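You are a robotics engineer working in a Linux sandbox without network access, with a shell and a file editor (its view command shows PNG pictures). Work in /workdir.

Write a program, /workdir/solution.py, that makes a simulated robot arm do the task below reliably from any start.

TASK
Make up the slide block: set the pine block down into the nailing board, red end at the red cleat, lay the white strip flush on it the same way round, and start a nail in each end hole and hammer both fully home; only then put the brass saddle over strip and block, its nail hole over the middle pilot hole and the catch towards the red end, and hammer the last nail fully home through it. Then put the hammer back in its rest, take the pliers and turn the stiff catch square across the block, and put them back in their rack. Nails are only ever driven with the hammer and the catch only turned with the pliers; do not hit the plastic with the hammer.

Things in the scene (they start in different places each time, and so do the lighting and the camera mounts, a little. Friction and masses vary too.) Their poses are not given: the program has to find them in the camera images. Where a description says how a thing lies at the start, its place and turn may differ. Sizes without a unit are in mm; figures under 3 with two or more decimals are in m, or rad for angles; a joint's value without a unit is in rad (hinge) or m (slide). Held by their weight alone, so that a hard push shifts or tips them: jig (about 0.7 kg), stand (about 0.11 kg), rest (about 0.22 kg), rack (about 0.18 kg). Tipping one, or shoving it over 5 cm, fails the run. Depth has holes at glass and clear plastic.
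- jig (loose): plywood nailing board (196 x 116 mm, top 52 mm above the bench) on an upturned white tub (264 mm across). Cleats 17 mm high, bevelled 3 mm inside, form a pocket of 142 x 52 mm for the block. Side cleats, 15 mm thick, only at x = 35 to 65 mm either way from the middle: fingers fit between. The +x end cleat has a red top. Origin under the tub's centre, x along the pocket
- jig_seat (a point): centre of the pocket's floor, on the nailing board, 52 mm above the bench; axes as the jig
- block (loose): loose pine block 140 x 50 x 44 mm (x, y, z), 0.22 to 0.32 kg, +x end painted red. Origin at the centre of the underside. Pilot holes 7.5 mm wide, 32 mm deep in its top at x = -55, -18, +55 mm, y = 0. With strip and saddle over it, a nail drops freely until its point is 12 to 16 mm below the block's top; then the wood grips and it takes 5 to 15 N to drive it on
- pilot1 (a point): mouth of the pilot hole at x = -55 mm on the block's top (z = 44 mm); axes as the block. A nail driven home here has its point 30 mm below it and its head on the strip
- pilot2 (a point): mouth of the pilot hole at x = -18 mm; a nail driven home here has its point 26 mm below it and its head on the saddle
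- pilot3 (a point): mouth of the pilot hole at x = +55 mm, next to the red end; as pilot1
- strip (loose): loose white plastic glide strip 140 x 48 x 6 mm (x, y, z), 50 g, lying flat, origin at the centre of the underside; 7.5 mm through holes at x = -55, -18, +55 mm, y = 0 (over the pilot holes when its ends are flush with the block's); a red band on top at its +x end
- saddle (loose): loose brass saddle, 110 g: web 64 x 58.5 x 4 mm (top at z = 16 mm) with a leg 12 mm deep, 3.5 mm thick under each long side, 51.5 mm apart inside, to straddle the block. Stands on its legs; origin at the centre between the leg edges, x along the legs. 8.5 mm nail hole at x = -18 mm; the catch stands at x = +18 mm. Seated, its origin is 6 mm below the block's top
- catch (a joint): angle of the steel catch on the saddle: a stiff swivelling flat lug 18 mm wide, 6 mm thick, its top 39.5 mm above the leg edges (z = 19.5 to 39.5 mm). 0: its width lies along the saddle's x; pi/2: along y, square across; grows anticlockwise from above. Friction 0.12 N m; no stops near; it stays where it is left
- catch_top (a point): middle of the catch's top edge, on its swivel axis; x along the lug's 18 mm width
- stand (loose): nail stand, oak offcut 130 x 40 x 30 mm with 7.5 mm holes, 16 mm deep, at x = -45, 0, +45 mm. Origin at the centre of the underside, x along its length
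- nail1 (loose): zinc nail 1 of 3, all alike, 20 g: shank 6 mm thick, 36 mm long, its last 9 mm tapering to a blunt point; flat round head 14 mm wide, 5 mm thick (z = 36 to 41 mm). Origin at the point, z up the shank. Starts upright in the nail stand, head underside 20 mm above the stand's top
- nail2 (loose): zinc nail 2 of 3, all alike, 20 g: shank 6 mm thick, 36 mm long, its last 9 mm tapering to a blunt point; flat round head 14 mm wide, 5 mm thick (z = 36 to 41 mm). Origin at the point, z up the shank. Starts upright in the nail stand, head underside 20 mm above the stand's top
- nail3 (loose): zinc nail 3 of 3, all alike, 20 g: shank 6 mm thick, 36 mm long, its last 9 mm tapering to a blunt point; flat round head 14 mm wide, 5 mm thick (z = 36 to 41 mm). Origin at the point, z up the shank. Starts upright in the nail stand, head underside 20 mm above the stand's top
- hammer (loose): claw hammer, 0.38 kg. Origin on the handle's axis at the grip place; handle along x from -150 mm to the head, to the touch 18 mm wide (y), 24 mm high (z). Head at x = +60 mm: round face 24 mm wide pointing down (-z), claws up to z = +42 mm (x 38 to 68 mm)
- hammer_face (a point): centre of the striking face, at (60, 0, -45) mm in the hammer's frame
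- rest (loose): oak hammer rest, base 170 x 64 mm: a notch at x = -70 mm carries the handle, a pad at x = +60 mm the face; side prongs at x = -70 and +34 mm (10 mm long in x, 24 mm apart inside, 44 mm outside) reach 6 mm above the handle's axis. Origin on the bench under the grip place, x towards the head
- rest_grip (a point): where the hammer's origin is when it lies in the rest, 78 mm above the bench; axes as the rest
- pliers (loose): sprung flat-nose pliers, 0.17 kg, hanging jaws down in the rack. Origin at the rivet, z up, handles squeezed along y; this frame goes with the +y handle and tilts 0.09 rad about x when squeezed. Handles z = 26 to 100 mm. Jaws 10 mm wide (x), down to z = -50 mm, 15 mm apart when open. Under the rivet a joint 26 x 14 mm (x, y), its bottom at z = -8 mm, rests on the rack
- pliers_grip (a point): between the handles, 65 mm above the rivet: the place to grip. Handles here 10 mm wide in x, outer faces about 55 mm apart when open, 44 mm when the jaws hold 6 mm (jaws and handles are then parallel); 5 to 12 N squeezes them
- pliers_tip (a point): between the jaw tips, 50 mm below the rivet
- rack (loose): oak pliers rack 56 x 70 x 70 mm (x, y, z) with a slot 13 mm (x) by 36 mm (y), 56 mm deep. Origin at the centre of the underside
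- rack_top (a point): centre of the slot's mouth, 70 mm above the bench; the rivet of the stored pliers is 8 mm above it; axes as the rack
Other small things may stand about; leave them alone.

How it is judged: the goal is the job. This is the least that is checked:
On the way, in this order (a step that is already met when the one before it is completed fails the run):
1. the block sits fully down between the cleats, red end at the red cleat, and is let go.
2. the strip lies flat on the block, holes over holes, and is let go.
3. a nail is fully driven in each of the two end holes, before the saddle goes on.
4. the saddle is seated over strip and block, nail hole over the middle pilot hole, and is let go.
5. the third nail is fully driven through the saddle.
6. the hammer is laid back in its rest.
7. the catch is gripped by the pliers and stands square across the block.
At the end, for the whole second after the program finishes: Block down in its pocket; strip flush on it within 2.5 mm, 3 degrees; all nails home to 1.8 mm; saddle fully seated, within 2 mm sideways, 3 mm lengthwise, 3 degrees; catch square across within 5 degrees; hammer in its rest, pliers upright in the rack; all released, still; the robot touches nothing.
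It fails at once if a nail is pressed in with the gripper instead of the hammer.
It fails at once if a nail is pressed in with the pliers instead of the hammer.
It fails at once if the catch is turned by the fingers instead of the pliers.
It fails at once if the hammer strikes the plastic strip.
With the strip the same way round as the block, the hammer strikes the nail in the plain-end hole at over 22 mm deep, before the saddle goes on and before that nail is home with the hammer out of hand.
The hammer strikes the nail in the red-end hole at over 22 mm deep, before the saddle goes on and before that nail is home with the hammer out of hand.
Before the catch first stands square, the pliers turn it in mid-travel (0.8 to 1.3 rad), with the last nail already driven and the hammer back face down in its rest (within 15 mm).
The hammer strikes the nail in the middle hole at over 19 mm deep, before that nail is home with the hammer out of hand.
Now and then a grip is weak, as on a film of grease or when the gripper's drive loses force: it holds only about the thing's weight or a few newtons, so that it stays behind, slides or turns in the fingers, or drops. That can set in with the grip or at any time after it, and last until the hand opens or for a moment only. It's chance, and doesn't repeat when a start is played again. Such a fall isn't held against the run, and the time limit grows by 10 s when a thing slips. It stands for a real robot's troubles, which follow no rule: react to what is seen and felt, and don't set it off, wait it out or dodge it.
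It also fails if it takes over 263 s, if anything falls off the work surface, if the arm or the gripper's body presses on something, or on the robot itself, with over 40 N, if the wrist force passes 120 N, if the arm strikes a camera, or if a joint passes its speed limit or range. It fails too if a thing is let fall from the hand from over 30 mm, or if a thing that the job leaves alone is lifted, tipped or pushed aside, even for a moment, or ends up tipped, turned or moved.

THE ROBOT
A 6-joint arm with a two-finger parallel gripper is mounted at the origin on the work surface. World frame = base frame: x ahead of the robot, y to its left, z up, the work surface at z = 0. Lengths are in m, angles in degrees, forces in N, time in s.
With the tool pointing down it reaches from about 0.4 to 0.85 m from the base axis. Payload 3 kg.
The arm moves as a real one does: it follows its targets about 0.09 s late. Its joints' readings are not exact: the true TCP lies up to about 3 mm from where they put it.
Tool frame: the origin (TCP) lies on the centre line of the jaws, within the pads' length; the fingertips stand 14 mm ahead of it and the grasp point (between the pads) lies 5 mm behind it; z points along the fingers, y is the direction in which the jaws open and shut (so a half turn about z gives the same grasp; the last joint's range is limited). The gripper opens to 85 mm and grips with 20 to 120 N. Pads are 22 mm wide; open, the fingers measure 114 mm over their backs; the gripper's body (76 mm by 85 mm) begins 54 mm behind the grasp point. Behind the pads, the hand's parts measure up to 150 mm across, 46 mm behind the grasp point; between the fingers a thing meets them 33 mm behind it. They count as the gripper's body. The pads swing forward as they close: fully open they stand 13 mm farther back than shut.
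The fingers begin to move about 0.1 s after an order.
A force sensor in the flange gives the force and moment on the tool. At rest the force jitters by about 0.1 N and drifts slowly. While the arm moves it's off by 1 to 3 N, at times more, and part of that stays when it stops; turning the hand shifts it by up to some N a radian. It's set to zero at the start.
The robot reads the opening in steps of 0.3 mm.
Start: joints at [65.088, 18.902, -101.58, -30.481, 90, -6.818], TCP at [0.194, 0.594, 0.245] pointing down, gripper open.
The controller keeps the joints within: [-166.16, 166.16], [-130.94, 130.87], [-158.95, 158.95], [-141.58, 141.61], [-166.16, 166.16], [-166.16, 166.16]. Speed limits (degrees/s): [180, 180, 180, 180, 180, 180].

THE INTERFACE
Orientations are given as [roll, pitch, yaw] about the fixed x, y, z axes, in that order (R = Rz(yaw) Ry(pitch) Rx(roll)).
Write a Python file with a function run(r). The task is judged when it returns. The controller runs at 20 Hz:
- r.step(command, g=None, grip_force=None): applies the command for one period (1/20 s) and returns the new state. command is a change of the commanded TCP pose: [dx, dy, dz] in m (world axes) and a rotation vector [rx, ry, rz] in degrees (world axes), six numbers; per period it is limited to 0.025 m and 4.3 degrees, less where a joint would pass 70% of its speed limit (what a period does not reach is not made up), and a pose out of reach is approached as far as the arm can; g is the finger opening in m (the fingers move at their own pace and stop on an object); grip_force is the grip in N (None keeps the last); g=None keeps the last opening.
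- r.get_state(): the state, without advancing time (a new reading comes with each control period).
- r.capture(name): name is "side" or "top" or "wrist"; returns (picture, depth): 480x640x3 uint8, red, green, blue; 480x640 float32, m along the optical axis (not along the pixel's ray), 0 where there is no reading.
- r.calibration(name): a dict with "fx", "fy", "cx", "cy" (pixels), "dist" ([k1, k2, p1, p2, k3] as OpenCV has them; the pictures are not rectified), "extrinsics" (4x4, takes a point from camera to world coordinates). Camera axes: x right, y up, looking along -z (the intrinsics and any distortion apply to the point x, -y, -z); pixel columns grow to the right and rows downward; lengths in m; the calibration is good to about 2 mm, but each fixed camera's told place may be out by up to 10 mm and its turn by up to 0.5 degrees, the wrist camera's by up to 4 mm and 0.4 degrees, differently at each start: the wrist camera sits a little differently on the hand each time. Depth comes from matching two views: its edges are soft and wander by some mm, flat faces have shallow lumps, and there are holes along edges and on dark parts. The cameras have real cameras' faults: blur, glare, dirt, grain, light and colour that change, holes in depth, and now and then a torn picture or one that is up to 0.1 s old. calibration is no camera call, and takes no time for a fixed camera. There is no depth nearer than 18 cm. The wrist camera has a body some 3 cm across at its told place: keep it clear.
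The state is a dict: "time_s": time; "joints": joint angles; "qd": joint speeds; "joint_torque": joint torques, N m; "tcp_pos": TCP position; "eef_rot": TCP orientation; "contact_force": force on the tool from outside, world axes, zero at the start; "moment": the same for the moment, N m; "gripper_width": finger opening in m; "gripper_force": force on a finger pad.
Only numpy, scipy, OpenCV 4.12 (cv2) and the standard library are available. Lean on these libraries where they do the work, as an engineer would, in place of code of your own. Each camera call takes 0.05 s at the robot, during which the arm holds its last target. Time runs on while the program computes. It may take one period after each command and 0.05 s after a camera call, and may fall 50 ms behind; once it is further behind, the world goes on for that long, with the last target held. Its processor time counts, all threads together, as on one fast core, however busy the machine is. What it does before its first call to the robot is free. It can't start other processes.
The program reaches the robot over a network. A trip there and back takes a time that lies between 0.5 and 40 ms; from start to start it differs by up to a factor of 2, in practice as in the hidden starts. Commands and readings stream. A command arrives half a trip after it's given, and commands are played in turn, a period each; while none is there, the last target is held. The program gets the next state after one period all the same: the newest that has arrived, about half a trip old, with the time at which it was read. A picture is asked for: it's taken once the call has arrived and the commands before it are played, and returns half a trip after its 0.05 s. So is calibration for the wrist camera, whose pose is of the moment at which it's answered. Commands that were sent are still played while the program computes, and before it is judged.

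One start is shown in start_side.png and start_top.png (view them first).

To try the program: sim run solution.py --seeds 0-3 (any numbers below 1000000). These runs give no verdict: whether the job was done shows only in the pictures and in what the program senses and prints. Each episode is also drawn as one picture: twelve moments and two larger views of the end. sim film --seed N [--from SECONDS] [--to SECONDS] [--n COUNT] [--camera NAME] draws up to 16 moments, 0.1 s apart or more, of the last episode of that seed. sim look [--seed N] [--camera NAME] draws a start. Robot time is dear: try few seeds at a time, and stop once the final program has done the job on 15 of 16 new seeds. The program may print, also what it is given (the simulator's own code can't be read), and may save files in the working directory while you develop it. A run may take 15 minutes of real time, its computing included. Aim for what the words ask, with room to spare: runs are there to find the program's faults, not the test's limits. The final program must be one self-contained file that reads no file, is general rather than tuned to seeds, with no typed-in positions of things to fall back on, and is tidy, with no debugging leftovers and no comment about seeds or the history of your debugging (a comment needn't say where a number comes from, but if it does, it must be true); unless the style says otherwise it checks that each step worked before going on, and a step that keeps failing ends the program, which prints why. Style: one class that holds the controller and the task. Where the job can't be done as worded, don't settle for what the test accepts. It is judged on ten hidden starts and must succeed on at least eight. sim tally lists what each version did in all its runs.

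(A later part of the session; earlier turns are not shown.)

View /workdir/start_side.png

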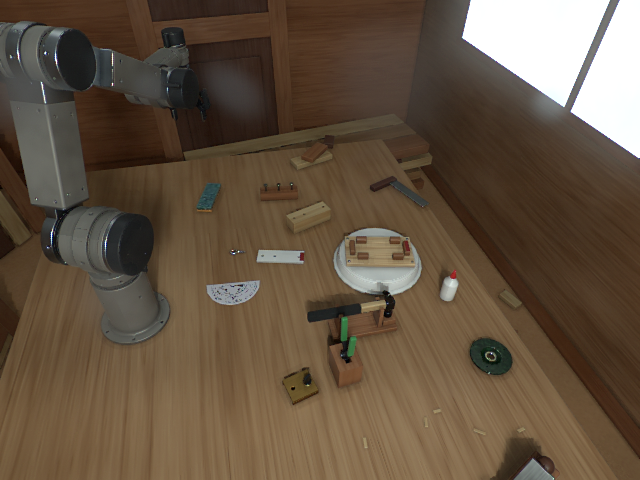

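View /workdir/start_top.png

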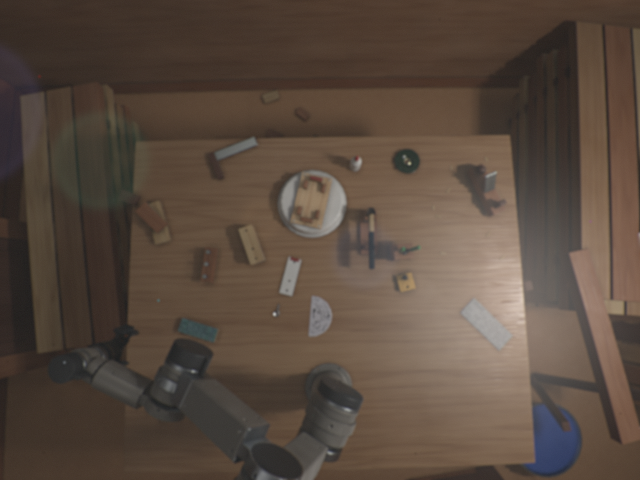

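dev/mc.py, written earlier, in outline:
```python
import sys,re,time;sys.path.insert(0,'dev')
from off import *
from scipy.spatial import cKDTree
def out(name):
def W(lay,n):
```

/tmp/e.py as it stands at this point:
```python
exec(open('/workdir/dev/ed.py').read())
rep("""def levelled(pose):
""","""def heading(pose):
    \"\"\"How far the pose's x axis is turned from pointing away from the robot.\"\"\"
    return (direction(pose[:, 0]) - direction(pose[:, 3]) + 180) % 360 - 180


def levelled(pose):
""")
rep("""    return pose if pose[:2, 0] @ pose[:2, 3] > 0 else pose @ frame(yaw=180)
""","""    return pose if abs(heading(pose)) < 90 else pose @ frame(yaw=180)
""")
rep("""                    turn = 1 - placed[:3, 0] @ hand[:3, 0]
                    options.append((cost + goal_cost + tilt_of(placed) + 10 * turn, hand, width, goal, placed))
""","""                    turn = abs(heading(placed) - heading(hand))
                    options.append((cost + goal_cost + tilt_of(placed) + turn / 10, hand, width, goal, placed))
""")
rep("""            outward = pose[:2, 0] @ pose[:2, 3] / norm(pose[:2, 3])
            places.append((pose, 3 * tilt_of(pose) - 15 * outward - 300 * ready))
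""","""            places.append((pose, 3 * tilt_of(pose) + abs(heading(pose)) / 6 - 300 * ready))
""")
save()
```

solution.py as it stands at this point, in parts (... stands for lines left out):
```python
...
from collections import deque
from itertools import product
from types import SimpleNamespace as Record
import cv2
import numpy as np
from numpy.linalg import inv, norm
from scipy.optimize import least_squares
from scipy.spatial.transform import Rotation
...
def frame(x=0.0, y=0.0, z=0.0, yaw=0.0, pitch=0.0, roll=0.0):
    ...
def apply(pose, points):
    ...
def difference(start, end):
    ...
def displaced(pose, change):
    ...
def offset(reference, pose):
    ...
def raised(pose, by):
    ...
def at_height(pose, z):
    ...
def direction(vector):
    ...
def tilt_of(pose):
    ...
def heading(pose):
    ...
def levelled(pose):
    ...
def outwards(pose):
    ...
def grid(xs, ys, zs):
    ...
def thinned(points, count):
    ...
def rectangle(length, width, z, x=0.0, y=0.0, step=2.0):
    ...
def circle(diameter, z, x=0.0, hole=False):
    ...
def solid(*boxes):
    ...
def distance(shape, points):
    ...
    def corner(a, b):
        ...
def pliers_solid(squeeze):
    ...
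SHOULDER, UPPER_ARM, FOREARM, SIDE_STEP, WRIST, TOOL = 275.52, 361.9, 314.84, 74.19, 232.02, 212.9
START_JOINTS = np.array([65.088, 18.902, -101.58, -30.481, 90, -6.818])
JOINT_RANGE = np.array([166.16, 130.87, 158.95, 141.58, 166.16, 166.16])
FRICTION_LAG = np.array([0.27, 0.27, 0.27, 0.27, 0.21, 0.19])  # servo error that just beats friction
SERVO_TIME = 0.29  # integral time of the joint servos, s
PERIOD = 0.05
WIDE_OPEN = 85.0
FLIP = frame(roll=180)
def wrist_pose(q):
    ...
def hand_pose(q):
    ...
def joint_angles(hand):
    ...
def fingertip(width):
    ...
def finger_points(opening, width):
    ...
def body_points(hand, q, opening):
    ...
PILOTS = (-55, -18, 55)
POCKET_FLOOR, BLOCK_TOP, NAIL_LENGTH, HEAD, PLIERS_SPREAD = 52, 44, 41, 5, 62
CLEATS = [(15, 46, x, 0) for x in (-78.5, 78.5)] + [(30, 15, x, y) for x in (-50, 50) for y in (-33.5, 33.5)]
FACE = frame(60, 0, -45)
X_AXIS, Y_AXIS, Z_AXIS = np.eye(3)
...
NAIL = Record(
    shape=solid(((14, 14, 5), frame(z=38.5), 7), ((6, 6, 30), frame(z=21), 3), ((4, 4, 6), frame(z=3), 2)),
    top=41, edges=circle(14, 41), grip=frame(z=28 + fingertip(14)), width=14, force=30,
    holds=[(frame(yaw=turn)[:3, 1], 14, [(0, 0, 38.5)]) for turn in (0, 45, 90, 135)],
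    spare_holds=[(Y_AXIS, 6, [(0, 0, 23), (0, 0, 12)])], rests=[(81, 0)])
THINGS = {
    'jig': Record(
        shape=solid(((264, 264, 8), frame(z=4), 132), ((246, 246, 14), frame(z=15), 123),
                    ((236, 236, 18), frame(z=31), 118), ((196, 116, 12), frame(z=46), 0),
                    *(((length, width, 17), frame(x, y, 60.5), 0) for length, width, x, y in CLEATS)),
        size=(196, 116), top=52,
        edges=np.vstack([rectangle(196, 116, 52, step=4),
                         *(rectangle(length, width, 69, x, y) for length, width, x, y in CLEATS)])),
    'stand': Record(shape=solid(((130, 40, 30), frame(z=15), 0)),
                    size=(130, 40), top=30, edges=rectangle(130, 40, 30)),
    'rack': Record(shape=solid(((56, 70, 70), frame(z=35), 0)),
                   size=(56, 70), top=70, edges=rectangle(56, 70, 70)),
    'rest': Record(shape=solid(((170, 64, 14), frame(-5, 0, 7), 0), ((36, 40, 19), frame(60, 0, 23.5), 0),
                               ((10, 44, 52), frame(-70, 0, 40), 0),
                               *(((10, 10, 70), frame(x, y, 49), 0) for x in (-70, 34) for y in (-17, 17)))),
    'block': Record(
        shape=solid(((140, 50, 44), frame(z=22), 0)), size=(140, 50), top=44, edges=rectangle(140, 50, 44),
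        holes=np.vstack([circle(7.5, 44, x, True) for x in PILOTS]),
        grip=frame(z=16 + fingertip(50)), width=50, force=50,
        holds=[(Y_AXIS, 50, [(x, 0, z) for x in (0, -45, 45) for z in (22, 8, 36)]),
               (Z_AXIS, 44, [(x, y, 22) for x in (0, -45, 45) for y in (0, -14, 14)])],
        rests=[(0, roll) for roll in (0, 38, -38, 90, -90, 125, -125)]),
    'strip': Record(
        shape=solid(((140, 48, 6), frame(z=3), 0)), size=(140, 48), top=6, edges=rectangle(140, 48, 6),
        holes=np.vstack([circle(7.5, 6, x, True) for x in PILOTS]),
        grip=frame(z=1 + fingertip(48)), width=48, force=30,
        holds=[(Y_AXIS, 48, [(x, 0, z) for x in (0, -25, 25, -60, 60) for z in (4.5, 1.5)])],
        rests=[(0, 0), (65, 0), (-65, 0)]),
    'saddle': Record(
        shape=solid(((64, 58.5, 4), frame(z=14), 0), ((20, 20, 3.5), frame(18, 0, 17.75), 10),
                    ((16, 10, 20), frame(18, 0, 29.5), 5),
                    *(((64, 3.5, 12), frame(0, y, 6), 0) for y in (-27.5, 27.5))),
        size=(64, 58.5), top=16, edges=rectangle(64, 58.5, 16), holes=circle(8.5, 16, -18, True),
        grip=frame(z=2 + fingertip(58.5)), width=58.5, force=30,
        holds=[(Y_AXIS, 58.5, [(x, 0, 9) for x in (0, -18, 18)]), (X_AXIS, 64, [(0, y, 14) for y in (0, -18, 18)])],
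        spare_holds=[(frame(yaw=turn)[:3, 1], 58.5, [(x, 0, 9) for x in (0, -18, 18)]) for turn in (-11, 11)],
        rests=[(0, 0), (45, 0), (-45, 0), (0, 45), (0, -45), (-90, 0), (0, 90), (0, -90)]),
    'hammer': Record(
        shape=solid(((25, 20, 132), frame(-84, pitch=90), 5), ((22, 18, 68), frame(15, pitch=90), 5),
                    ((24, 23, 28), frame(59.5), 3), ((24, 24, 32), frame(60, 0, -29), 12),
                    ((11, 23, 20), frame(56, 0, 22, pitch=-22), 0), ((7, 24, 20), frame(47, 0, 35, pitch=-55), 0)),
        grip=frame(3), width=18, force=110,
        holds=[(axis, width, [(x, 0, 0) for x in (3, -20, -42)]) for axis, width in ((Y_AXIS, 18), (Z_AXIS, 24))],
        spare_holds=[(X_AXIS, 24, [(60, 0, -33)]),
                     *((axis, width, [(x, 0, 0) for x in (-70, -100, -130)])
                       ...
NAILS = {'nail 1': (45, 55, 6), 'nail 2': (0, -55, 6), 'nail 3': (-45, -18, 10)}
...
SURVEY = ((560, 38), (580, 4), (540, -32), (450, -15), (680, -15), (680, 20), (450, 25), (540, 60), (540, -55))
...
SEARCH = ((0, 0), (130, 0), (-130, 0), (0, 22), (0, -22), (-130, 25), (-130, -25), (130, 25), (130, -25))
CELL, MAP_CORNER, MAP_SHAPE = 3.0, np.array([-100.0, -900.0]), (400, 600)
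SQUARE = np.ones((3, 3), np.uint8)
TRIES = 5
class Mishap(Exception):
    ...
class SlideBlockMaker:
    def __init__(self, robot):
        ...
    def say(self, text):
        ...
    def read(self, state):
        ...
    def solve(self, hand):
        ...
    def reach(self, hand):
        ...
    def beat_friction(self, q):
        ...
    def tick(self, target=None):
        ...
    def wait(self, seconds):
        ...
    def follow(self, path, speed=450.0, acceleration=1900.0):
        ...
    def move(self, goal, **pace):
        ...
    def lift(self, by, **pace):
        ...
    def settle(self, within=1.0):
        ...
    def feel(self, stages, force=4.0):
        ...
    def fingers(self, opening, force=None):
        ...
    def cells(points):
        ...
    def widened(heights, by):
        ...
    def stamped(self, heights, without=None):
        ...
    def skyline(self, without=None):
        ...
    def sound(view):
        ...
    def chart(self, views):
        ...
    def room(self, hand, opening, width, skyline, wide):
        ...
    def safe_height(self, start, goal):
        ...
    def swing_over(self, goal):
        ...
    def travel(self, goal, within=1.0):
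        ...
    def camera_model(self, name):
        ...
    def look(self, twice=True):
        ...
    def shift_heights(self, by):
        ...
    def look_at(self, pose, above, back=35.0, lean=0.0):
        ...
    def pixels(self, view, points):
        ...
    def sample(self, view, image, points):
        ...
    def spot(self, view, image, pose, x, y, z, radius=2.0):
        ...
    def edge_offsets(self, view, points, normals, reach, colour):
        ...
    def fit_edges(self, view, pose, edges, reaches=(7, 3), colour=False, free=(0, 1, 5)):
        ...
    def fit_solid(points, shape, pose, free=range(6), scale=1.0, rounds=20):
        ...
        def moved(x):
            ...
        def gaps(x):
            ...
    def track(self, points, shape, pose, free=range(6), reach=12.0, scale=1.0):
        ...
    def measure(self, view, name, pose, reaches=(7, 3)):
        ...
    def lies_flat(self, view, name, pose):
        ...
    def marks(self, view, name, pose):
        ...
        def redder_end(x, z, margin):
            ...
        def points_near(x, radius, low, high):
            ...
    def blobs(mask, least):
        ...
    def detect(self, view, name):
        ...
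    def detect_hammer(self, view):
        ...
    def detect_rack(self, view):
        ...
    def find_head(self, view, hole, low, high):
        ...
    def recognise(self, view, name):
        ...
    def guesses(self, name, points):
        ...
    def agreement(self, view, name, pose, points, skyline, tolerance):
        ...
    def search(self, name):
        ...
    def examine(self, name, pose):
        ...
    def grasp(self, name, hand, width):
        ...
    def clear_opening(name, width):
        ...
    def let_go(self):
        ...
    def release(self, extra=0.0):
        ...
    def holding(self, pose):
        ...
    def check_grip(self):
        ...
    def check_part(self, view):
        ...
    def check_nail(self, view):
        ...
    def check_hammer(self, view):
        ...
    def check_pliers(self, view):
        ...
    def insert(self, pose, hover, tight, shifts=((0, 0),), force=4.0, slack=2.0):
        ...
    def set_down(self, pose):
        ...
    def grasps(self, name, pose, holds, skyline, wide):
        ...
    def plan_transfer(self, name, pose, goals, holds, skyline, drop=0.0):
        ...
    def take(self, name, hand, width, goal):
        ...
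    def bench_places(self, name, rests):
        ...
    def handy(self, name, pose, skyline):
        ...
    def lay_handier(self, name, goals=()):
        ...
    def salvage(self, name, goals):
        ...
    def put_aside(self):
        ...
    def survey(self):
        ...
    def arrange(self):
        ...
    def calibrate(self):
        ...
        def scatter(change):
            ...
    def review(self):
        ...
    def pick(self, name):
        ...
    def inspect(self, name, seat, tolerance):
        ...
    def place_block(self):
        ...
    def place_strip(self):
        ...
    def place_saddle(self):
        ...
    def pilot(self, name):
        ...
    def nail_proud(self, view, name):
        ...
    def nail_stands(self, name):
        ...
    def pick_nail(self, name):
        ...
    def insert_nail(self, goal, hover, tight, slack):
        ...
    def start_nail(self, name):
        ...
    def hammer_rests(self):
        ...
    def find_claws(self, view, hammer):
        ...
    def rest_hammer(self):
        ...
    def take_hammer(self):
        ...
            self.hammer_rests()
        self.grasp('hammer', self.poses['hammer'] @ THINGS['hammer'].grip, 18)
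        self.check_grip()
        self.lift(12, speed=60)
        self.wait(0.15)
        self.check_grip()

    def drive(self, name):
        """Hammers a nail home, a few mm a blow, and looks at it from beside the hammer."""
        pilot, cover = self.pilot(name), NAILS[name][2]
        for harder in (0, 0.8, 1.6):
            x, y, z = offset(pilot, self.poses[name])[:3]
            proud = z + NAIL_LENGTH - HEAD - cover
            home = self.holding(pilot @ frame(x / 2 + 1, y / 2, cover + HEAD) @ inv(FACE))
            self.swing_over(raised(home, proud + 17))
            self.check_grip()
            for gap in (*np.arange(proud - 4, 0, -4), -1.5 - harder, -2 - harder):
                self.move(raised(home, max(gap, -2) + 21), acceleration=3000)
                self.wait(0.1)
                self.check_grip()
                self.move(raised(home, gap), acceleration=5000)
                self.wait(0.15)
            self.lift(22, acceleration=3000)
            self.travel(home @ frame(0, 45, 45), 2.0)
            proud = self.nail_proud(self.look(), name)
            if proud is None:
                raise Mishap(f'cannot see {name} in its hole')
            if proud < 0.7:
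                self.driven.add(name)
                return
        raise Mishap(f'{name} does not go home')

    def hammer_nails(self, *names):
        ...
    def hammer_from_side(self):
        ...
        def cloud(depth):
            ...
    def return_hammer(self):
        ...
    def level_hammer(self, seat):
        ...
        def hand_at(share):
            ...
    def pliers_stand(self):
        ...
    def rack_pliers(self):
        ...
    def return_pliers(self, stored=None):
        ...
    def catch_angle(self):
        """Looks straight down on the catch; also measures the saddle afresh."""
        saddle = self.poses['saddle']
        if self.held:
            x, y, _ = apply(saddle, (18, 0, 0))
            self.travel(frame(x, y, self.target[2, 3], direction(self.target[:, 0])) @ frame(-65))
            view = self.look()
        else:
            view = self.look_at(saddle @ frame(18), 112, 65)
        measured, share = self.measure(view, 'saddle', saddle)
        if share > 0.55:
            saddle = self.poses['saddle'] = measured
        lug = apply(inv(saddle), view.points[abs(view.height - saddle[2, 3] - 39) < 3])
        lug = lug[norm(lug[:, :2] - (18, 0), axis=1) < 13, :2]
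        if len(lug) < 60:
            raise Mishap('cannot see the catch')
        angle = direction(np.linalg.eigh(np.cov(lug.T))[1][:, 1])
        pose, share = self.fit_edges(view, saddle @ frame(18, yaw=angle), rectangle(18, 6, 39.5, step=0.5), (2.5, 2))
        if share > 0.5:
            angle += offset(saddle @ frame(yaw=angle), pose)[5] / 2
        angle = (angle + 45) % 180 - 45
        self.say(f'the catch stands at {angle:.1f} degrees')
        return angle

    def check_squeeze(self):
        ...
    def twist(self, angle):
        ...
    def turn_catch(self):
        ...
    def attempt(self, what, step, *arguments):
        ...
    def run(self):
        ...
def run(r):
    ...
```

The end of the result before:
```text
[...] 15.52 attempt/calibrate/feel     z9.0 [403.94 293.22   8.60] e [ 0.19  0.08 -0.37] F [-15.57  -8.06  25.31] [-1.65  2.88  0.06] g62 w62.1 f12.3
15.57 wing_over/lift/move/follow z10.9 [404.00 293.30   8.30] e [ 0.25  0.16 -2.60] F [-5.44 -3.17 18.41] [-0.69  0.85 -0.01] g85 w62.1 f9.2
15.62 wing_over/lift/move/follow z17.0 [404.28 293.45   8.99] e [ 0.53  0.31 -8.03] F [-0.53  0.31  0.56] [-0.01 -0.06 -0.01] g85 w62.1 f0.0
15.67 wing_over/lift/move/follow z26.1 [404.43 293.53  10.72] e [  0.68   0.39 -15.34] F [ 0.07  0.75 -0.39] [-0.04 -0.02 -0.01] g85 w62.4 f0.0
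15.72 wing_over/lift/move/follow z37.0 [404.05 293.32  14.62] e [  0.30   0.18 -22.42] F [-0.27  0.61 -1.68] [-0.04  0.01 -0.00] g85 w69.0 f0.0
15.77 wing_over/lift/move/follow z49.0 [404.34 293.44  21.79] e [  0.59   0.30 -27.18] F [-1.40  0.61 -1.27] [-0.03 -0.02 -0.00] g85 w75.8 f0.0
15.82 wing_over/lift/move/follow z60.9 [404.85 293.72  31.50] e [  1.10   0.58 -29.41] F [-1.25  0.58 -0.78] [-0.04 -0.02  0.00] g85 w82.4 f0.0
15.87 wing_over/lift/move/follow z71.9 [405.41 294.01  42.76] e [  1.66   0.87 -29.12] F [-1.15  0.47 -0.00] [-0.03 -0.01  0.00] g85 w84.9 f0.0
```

```bash
cd /workdir && sim run solution.py --seeds 114-117 > data/final2.txt; grep -v ": done$" data/final2.txt
```

```text
seed 114: ran (140.42 s, 0.45 s of it while the program computed)
  peaks (forces smoothed over 0.04 s; joint_speed as a share of its limit): {'wrist_N': 28.5, 'joint_speed': 0.48}
  printed:
     26.6 s: the block lies flat, 0.4 mm from its place
     34.2 s: the strip lies flat, 0.8 mm from its place
     46.1 s: nail 1 stands 8.8 mm proud
     58.5 s: nail 2 stands 9.0 mm proud
     68.3 s: nail 1 stands 0.0 mm proud
     73.1 s: nail 2 stands 0.2 mm proud
     91.7 s: the saddle lies flat, 0.9 mm from its place
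    103.2 s: nail 3 stands 4.2 mm proud
    112.0 s: nail 3 stands 0.3 mm proud
    119.1 s: the catch stands at 13.6 degrees
    131.3 s: the catch stands at 89.4 degrees
    139.0 s: the slide block is made up
seed 115: ran (138.41 s, 0.47 s of it while the program computed)
  peaks (forces smoothed over 0.04 s; joint_speed as a share of its limit): {'wrist_N': 29.33, 'joint_speed': 0.46}
  printed:
     25.9 s: the block lies flat, 0.3 mm from its place
     35.0 s: the strip lies flat, 0.5 mm from its place
     46.3 s: nail 1 stands 8.7 mm proud
     58.5 s: nail 2 stands 9.5 mm proud
     68.0 s: nail 1 stands 0.1 mm proud
     72.9 s: nail 2 stands 0.0 mm proud
     90.8 s: the saddle lies flat, 0.4 mm from its place
    102.1 s: nail 3 stands 4.4 mm proud
    110.9 s: nail 3 stands 0.1 mm proud
    117.8 s: the catch stands at 39.1 degrees
    129.5 s: the catch stands at 90.0 degrees
    137.0 s: the slide block is made up
seed 116: ran (115.9 s, 0.38 s of it while the program computed)
  peaks (forces smoothed over 0.04 s; joint_speed as a share of its limit): {'wrist_N': 13.74, 'joint_speed': 0.46}
  printed:
     28.7 s: the block lies flat, 0.4 mm from its place
     36.6 s: the strip lies flat, 0.4 mm from its place
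     48.0 s: nail 1 stands 8.4 mm proud
     58.5 s: nail 2 stands 8.6 mm proud
     68.9 s: nail 1 stands 0.0 mm proud
     70.2 s: hammering the end nails: the arm cannot reach [342. -11. 160.]
     81.3 s: hammering the end nails: the arm cannot reach [342. -11. 160.]
     92.4 s: hammering the end nails: the arm cannot reach [342. -11. 160.]
    103.5 s: hammering the end nails: the arm cannot reach [342. -11. 160.]
    114.5 s: hammering the end nails: the arm cannot reach [342. -11. 160.]
    114.5 s: giving up: hammering the end nails has failed 5 times
seed 117: ran (136.11 s, 0.38 s of it while the program computed)
  peaks (forces smoothed over 0.04 s; joint_speed as a share of its limit): {'wrist_N': 31.66, 'joint_speed': 0.45}
  printed:
     25.4 s: the block lies flat, 0.9 mm from its place
     32.9 s: the strip lies flat, 1.0 mm from its place
     44.2 s: nail 1 stands 9.6 mm proud
     55.5 s: nail 2 stands 8.4 mm proud
     65.4 s: nail 1 stands 0.5 mm proud
     70.3 s: nail 2 stands 0.0 mm proud
     88.3 s: the saddle lies flat, 0.7 mm from its place
     99.8 s: nail 3 stands 4.3 mm proud
    108.8 s: nail 3 stands 0.1 mm proud
    116.1 s: the catch stands at 21.0 degrees
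    128.2 s: the catch stands at 91.0 degrees
    134.7 s: the slide block is made up
seed 114 drawn, picture: /workdir/pics/film_57_114.png
seed 115 drawn, picture: /workdir/pics/film_57_115.png
seed 116 drawn, picture: /workdir/pics/film_57_116.png
seed 117 drawn, picture: /workdir/pics/film_57_117.png
4 run
```

View /workdir/pics/film_57_116.png

```bash
cd /workdir && python3 - <<'EOF'
import sys;sys.path.insert(0,'.')
from solution import *
import solution as S
np.set_printoptions(precision=1,suppress=True,linewidth=200)
S.JOINT_RANGE=JOINT_RANGE+100
for z in (20,100,160,200,250,300,390):
    print('z',z)
    for r in (280,300,320,342,360,380,400,430,800,830,860):
        q=joint_angles(frame(r,0,z));print('   ',r,q)
EOF
python3 - <<'EOF'
import pickle,glob,numpy as np
rows=[]
for d in glob.glob('/workdir/data/s[0-9]*'):
    try:L=pickle.load(open(d+'/log.pkl','rb'))
    except: continue
    for l in L:
        s=l[-1]
        if isinstance(s,dict): rows.append((np.hypot(*s['tcp_pos'][:2])*1000,s['tcp_pos'][2]*1000,*s['joints'],d[14:],l[0][-40:],np.linalg.norm(s['contact_force'])))
print(min(rows,key=lambda r:r[0]));print(min(rows,key=lambda r:r[4]));print(min(rows,key=lambda r:r[5]));print(max(rows,key=lambda r:r[0]))
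EOF
```

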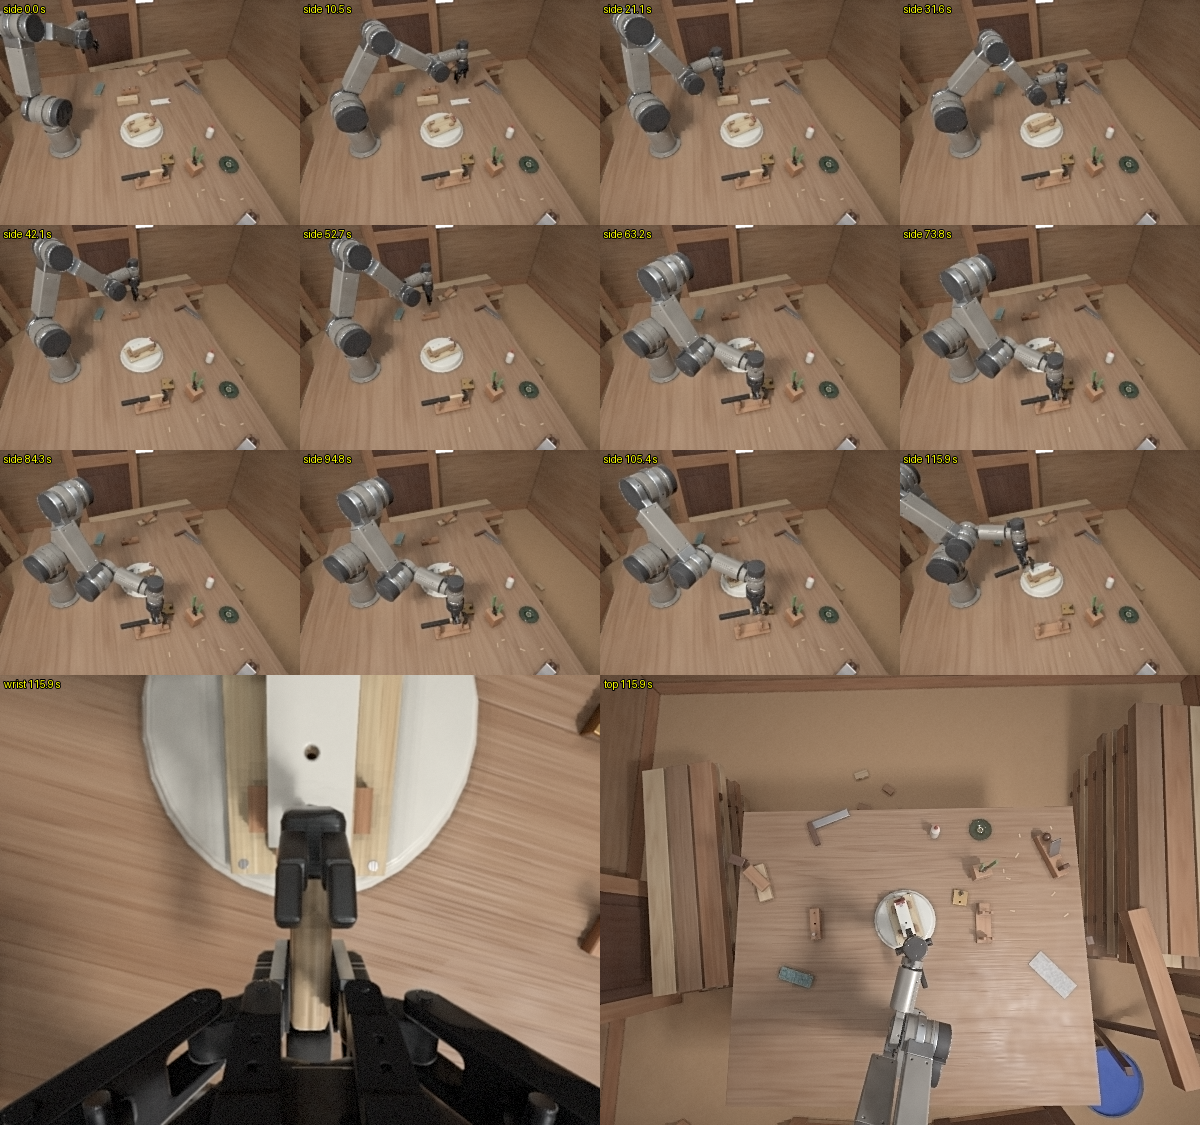

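```text
z 20
    280 None
    300 None
    320 [ -13.4   66.1 -167.  -143.    90.   -13.4]
    342 [ -12.5   56.2 -163.  -129.1   90.   -12.5]
    360 [ -11.9   50.9 -159.8 -120.7   90.   -11.9]
    380 [ -11.3   47.  -156.2 -113.2   90.   -11.3]
    400 [ -10.7   44.4 -152.6 -107.1   90.   -10.7]
    430 [  -9.9   42.2 -147.2  -99.5   90.    -9.9]
    800 [ -5.3  63.6 -66.6 -40.2  90.   -5.3]
    830 [ -5.1  67.9 -56.6 -34.6  90.   -5.1]
    860 [ -4.9  73.2 -44.7 -27.9  90.   -4.9]
z 100
    280 None
    300 None
    320 [ -13.4   13.3 -167.4  -90.7   90.   -13.4]
    342 [ -12.5   13.6 -163.4  -86.9   90.   -12.5]
    360 [ -11.9   14.3 -160.1  -84.4   90.   -11.9]
    380 [ -11.3   15.3 -156.5  -81.8   90.   -11.3]
    400 [ -10.7   16.6 -152.8  -79.4   90.   -10.7]
    430 [  -9.9   18.6 -147.4  -76.    90.    -9.9]
    800 [ -5.3  55.5 -66.7 -32.2  90.   -5.3]
    830 [ -5.1  60.2 -56.8 -26.9  90.   -5.1]
    860 [ -4.9  65.8 -44.8 -20.6  90.   -4.9]
z 160
    280 [ -15.4  -34.3 -164.1  -39.8   90.   -15.4]
    300 [ -14.3  -26.  -162.4  -46.4   90.   -14.3]
    320 [ -13.4  -19.3 -160.1  -50.9   90.   -13.4]
    342 [ -12.5  -13.3 -157.3  -54.1   90.   -12.5]
    360 [ -11.9   -9.1 -154.8  -55.7   90.   -11.9]
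    380 [ -11.3   -5.1 -151.8  -56.7   90.   -11.3]
    400 [ -10.7   -1.6 -148.7  -57.1   90.   -10.7]
    430 [  -9.9    3.2 -143.8  -57.    90.    -9.9]
    800 [ -5.3  50.5 -64.5 -25.   90.   -5.3]
    830 [ -5.1  55.6 -54.3 -19.9  90.   -5.1]
    860 [ -4.9  61.7 -41.9 -13.6  90.   -4.9]
z 200
    280 [ -15.4  -44.2 -157.   -22.8   90.   -15.4]
    300 [ -14.3  -36.8 -155.8  -28.9   90.   -14.3]
    320 [ -13.4  -30.2 -154.1  -33.8   90.   -13.4]
    342 [ -12.5  -23.9 -151.8  -37.9   90.   -12.5]
    360 [ -11.9  -19.2 -149.7  -40.5   90.   -11.9]
    380 [ -11.3  -14.6 -147.1  -42.5   90.   -11.3]
    400 [ -10.7  -10.4 -144.4  -44.    90.   -10.7]
    430 [  -9.9   -4.8 -140.   -45.2   90.    -9.9]
    800 [ -5.3  47.8 -61.9 -19.6  90.   -5.3]
    830 [ -5.1  53.2 -51.3 -14.6  90.   -5.1]
    860 [ -4.9  59.9 -38.2  -8.1  90.   -4.9]
z 250
    280 [ -15.4  -48.9 -148.1   -9.2   90.   -15.4]
    300 [ -14.3  -42.9 -147.2  -14.3   90.   -14.3]
    320 [ -13.4  -37.2 -145.9  -18.7   90.   -13.4]
    342 [ -12.5  -31.4 -144.1  -22.7   90.   -12.5]
    360 [ -11.9  -27.  -142.4  -25.4   90.   -11.9]
    380 [ -11.3  -22.3 -140.2  -27.9   90.   -11.3]
    400 [ -10.7  -18.  -137.9  -29.9   90.   -10.7]
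    430 [  -9.9  -12.1 -134.   -31.9   90.    -9.9]
    800 [ -5.3  45.2 -57.1 -12.4  90.   -5.3]
    830 [ -5.1  51.3 -45.9  -7.1  90.   -5.1]
    860 [ -4.9  58.9 -31.    0.1  90.   -4.9]
z 300
    280 [ -15.4  -49.9 -139.1    0.8   90.   -15.4]
    300 [ -14.3  -44.9 -138.4   -3.4   90.   -14.3]
    320 [ -13.4  -40.1 -137.3   -7.2   90.   -13.4]
    342 [ -12.5  -35.  -135.8  -10.8   90.   -12.5]
    360 [ -11.9  -30.9 -134.3  -13.4   90.   -11.9]
    380 [ -11.3  -26.6 -132.5  -15.9   90.   -11.3]
    400 [ -10.7  -22.5 -130.4  -17.9   90.   -10.7]
    430 [  -9.9  -16.7 -127.   -20.3   90.    -9.9]
    800 [ -5.3  43.8 -50.5  -4.3  90.   -5.3]
    830 [ -5.1  50.7 -37.9   1.5  90.   -5.1]
    860 [ -4.9  60.8 -18.1  11.1  90.   -4.9]
z 390
    280 [ -15.4  -47.3 -122.2   15.1   90.   -15.4]
    300 [ -14.3  -43.6 -121.6   11.9   90.   -14.3]
    320 [ -13.4  -39.8 -120.8    9.    90.   -13.4]
    342 [ -12.5  -35.7 -119.6    6.1   90.   -12.5]
    360 [ -11.9  -32.4 -118.4    4.    90.   -11.9]
    380 [ -11.3  -28.7 -116.9    1.8   90.   -11.3]
    400 [ -10.7  -25.1 -115.2   -0.    90.   -10.7]
    430 [  -9.9  -19.9 -112.2   -2.4   90.    -9.9]
    800 [ -5.3  45.6 -30.8  13.6  90.   -5.3]
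    830 None
    860 None
(np.float64(304.0522414345771), np.float64(384.7722546013224), np.float64(-10.8370753392675), np.float64(-43.455573063046295), np.float64(-123.00688910721486), np.float64(9.871412361461896), np.float64(90.00155877650478), np.float64(-13.754869334923649), 's3', 'survey/arrive/move', np.float64(2.7224331497787784))
(np.float64(356.58616225042044), np.float64(152.41607850523448), np.float64(-2.682821280784766), np.float64(-7.28484053825378), np.float64(-156.34438966811481), np.float64(-59.270641353468086), np.float64(89.99471173018081), np.float64(14.089925093272754), 's11', 'empt/hammer_nails/drive/lift/move/follow', np.float64(6.023838533890379))
(np.float64(686.3854811362138), np.float64(171.88889210199082), np.float64(-46.69092389013351), np.float64(57.745212171682724), np.float64(-111.23005272878379), np.float64(-119.64869215644842), np.float64(120.61708069229519), np.float64(149.2749312112735), 's38', 'ok_at/travel/swing_over/lift/move/follow', np.float64(2.2530449813728657))
(np.float64(765.8647755696865), np.float64(140.68481883030097), np.float64(10.843627484723218), np.float64(46.96545301698673), np.float64(-75.49555879057101), np.float64(-32.47897419865926), np.float64(89.99916281910069), np.float64(83.83299548932018), 's27', 'tempt/calibrate/travel/swing_over/follow', np.float64(7.407770947975156))
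```

```bash
cd /workdir && cp solution.py dev/v2_run110.py && cat > /tmp/e.py <<'EOF'
exec(open('/workdir/dev/ed.py').read())
rep('''    def drive(self, name):
''','''    def striking(self, target):
        """The hand pose that lays the hammer's face on a target.  Close to the robot, the handle is
        swung aside so that the elbow need not fold up."""
        skyline, skin = self.widened(self.skyline(), 15), THINGS['hammer'].shape.skin[:400]
        for turn in (0, -25, 25, -45, 45, -65, 65, -85, 85):
            hammer = target @ frame(yaw=turn) @ frame(1) @ inv(FACE)
            q, handle = self.solve(self.holding(hammer)), apply(hammer, skin[skin[:, 0] < 0])
            if q is not None and abs(q[2]) < 154 and np.min(handle[:, 2] - skyline[self.cells(handle)]) > 15:
                return self.holding(hammer)
        raise Mishap('there is no room to swing the hammer')

    def drive(self, name):
''')
rep("home = self.holding(pilot @ frame(x / 2 + 1, y / 2, cover + HEAD) @ inv(FACE))","home = self.striking(pilot @ frame(x / 2, y / 2, cover + HEAD))")
save()
EOF
python3 /tmp/e.py
cat > dev/dry.py <<'EOF'
import sys,pickle,collections,traceback;sys.path.insert(0,'dev')
from mc import *
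from multiprocessing import Pool
shot=load('s106',6)
class Dry(SlideBlockMaker):
    def start(s,lay):
        s.truth={n:frame(x,y,78*(n=='hammer'),a) for n,(x,y,a) in lay.items()};s.time=0;s.log=[];s.hand=s.target;s.rise=0;s.mount=shot['mount'].copy()
        s.worst={};s.gripping=None;s.catch=25.;s.struck=set();s.n=0;s.pad_force=40;s.sky=None
    def say(s,t): s.log.append(t)
    def where(s):
        f=sys._getframe(2);o=[]
        while f:
            if f.f_locals.get('self') is s and f.f_code.co_name not in('run','attempt','tick','wait','follow','move','lift','settle','note','<lambda>'):o.append(f.f_code.co_name)
            f=f.f_back
        return '/'.join(o[::-1])
    def note(s,k,v):
        if v<s.worst.get(k,(1e9,))[0]: s.worst[k]=(v,s.where())
    def tick(s,target=None):
        s.time+=.05
        if target is None: return
        q=s.reach(target);s.hand=s.target=target.copy();s.n+=1
        s.note('q3',158.95+q[2]);s.note('stretch',-q[2]);s.note('q6',166.16-abs(q[5]));s.note('q4',141.6-abs(q[3]))
        if s.poses and s.n%2:
            key=(s.held and s.held.name,tuple(round(p[:3,3].sum(),1) for p in s.poses.values()))
            if s.sky is None or s.sky[0]!=key: s.sky=key,s.skyline()
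            b=body_points(target,q,s.opening if not s.held else s.width);s.note('body',np.min(b[:,2]-s.sky[1][s.cells(b)]))
            if s.held and s.held.name=='hammer':
                p=apply(target@s.held.pose,s.held.outline);s.note('handle_r',norm(p[:,:2],axis=1).min())
    def settle(s,within=1): s.time+=.3
    def feel(s,stages,force=4):
        for p,v in stages: s.time+=norm(difference(s.target,p)[:3])/v;s.tick(p)
        return None
    def grasp(s,name,hand,width): s.gripping=width;super().grasp(name,hand,width)
    def fingers(s,opening,force=None):
        s.opening=opening;s.time+=.4;s.width=max(opening,s.gripping-1)
    def look(s,twice=True): s.time+=.1;return Record(points=np.zeros((1,1,3)),height=np.zeros((1,1)))
    def measure(s,v,n,p,r=None): return p,1.
    def fit_edges(s,v,p,*a,**k): return p,0.
    def track(s,pts,shape,p,*a,**k): return p,1.
    def lies_flat(s,*a): return True
    def marks(s,*a): return 1
    def chart(s,*a): pass
    def check_grip(s): pass
    def find_claws(s,*a): return True
    def recognise(s,v,n): return s.poses[n]
    def spot(s,*a): return -100.
    def drive(s,n): s.struck.add(n);super().drive(n)
    def find_head(s,v,hole,lo,hi):
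        if lo==34: return np.array([0,0,41.])
        n=min(NAILS,key=lambda n:norm(s.pilot(n)[:3,3]-hole[:3,3]));return np.array([0,0,lo+2+(0 if n in s.struck else 8)])
    def catch_angle(s):
        try: super().catch_angle()
        except Mishap as e:
            if 'see the catch' not in str(e): raise
        return s.catch
    def twist(s,a): super().twist(a);s.move(s.holding(s.poses['saddle']@frame(18,0,92,93)));s.catch=90
    def survey(s):
        s.tick(frame(yaw=-32)@frame(540,0,390));s.poses=dict(s.truth);s.arrange()
    def calibrate(s):
        import solution
        real=solution.least_squares;solution.least_squares=lambda *a,**k:Record(x=np.zeros(6),fun=np.zeros(9))
        look=s.look;s.look=lambda:Record(bench=np.eye(3),hand=s.hand,camera=s.hand@s.mount);feel=s.feel;s.feel=lambda *a:8
        try: super().calibrate()
        finally: solution.least_squares=real;del s.look,s.feel
def one(lay):
    m=Dry(Fake(shot));m.start(lay);m.run()
    return [l for l in m.log if ': ' in l and not l.endswith('done')][:1],m.worst,m.time
def sample(n,seed):
    rng=np.random.default_rng(seed)
    R=dict(jig=((440,720),(-140,120),20,(440,730)),hammer=((370,640),(-325,-90),9,(410,690)),rack=((450,690),(-490,-230),20,(560,740)),saddle=((300,600),(-490,-210),38,(410,720)),
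     block=((320,690),(140,400),42,(420,730)),strip=((320,720),(110,390),42,(410,740)),stand=((370,610),(285,495),22,(490,720)))
    u=lambda a,b:a+(b-a)*rng.beta(.5,.5);out=[]
    while len(out)<n:
        lay={}
        for k,(X,Y,a,r) in R.items():
            for _ in range(200):
                lay[k]=(u(*X),u(*Y),u(-a,a))
                if r[0]<np.hypot(*lay[k][:2])<r[1] and all(gap(lay,p,q)>=(14 if 'jig' in (p,q) else 18 if q=='handle' else 27) for p,q in PAIRS if k in (p,q.replace('handle','hammer')) and p.replace('handle','hammer') in lay and q.replace('handle','hammer') in lay): break
            else: break
        else: out.append(lay)
    return out
if __name__=='__main__':
    S=sample(int(sys.argv[1]),int(sys.argv[2]));res=Pool(4).map(one,S);pickle.dump((S,res),open('/tmp/dry.pkl','wb'))
    for i,r in enumerate(res):
        if r[0]: print(i,r[0],{k:np.round(v) for k,v in S[i].items()})
    for k in res[0][1]:
        print(k,[(i,round(v,1),w) for v,w,i in sorted((*r[1][k],i) for i,r in enumerate(res) if k in r[1])[:6]])
    print('time',np.percentile([r[2] for r in res],[0,50,90,100]))
EOF
time python3 dev/dry.py 240 1
```

```text
24 ['seating the saddle: the arm cannot reach [ 314. -190.  101.]'] {'jig': array([648., 120., -13.]), 'hammer': array([ 452., -321.,    3.]), 'rack': array([ 452., -477.,  -17.]), 'saddle': array([ 350., -217.,  -37.]), 'block': array([472., 348., -21.]), 'strip': array([324., 270., -14.]), 'stand': array([540., 465.,  14.])}
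52 ['seating the saddle: the arm cannot reach [ 264. -256.  101.]'] {'jig': array([636.,  94.,  20.]), 'hammer': array([ 640., -238.,    9.]), 'rack': array([ 595., -396.,   -8.]), 'saddle': array([ 300., -283.,  -38.]), 'block': array([531., 305.,  20.]), 'strip': array([331., 389.,  42.]), 'stand': array([491., 447.,  -1.])}
89 ['laying the strip: the arm cannot reach [362. 109.  91.]'] {'jig': array([612.,  37., -16.]), 'hammer': array([ 441., -320.,   -5.]), 'rack': array([ 453., -433.,   19.]), 'saddle': array([ 574., -232.,   38.]), 'block': array([585., 373., -28.]), 'strip': array([397., 110.,   2.]), 'stand': array([529., 306., -20.])}
130 ['seating the saddle: the arm cannot reach [ 312. -206.  101.]'] {'jig': array([519., -99.,  20.]), 'hammer': array([ 551., -300.,   -7.]), 'rack': array([ 561., -475.,  -16.]), 'saddle': array([ 354., -221.,  -19.]), 'block': array([576., 387., -41.]), 'strip': array([717., 150.,   4.]), 'stand': array([459., 316.,  13.])}
160 ['seating the saddle: the arm cannot reach [ 315. -186.  101.]'] {'jig': array([ 673., -100.,   17.]), 'hammer': array([412., -93.,   3.]), 'rack': array([ 451., -397.,  -20.]), 'saddle': array([ 354., -210.,  -32.]), 'block': array([651., 140.,  -1.]), 'strip': array([421., 237., -40.]), 'stand': array([449., 415.,  -3.])}
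161 ['seating the saddle: the arm cannot reach [285. 235.  99.]'] {'jig': array([706.,  -0., -13.]), 'hammer': array([ 376., -325.,    7.]), 'rack': array([ 676., -249.,  -20.]), 'saddle': array([ 567., -237.,  -25.]), 'block': array([412., 393., -24.]), 'strip': array([320., 264.,  41.]), 'stand': array([609., 336., -13.])}
214 ['seating the saddle: the arm cannot reach [ 299. -212.  101.]'] {'jig': array([642.,  33.,  13.]), 'hammer': array([ 544., -173.,   -1.]), 'rack': array([ 476., -311.,    4.]), 'saddle': array([ 334., -240.,  -38.]), 'block': array([584., 380.,  32.]), 'strip': array([515., 248., -29.]), 'stand': array([379., 463., -14.])}
q3 [(161, np.float64(2.1), '<genexpr>/place_strip/pick/look_at/travel'), (89, np.float64(2.1), '<genexpr>/calibrate/travel/swing_over'), (35, np.float64(2.7), '<genexpr>/calibrate/travel/swing_over'), (142, np.float64(2.9), '<genexpr>/place_strip/pick/look_at/travel'), (232, np.float64(3.3), '<genexpr>/place_saddle/pick/look_at/travel'), (18, np.float64(3.6), '<genexpr>/place_strip/pick/look_at/travel')]
stretch [(85, np.float64(63.1), '<genexpr>/turn_catch/catch_angle/travel/swing_over'), (4, np.float64(63.6), '<genexpr>/turn_catch/catch_angle/travel/swing_over'), (67, np.float64(63.7), '<genexpr>/turn_catch/catch_angle/travel/swing_over'), (65, np.float64(66.8), '<genexpr>/place_saddle/pick/lay_handier/take/grasp/swing_over'), (202, np.float64(66.8), '<genexpr>/turn_catch/catch_angle/travel/swing_over'), (57, np.float64(66.9), '<genexpr>/turn_catch/catch_angle/travel/swing_over')]
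q6 [(185, np.float64(4.2), '<genexpr>/place_saddle/pick/lay_handier/set_down/travel'), (9, np.float64(22.1), '<genexpr>/place_saddle/pick/lay_handier/set_down/travel'), (229, np.float64(22.2), '<genexpr>/place_saddle/pick/lay_handier/set_down/travel/swing_over'), (26, np.float64(23.2), '<genexpr>/place_saddle/pick/lay_handier/set_down/travel'), (51, np.float64(23.3), '<genexpr>/place_saddle/pick/lay_handier/set_down/travel'), (12, np.float64(25.4), '<genexpr>/turn_catch/catch_angle/travel')]
q4 [(161, np.float64(30.3), '<genexpr>/place_saddle/pick/lay_handier/set_down'), (208, np.float64(30.7), '<genexpr>/calibrate/travel'), (53, np.float64(35.0), '<genexpr>/place_saddle/pick/grasp'), (103, np.float64(35.5), '<genexpr>/place_saddle/pick/grasp'), (35, np.float64(35.6), '<genexpr>/place_strip/pick/grasp'), (18, np.float64(35.7), '<genexpr>/place_strip/pick/grasp')]
body [(205, np.float64(-13.4), '<genexpr>/hammer_nails/rest_hammer/hammer_rests/look_at/travel/swing_over'), (118, np.float64(5.6), '<genexpr>/place_saddle/pick/lay_handier/take/grasp'), (0, np.float64(17.5), '<genexpr>/hammer_nails/take_hammer/grasp'), (7, np.float64(17.5), '<genexpr>/hammer_nails/take_hammer/grasp'), (10, np.float64(17.5), '<genexpr>/hammer_nails/take_hammer/grasp'), (12, np.float64(17.5), '<genexpr>/hammer_nails/take_hammer/grasp')]
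handle_r [(171, np.float64(209.2), '<genexpr>/hammer_nails/drive/travel'), (164, np.float64(210.9), '<genexpr>/hammer_nails/drive/travel'), (70, np.float64(211.2), '<genexpr>/hammer_nails/drive/travel/swing_over'), (165, np.float64(211.5), '<genexpr>/hammer_nails/drive/travel'), (163, np.float64(212.7), '<genexpr>/hammer_nails/drive/travel'), (127, np.float64(213.4), '<genexpr>/hammer_nails/drive/travel')]
time [ 17.   121.11 129.35 139.88]

real	12m13.378s
user	48m34.177s
sys	0m1.624s
```

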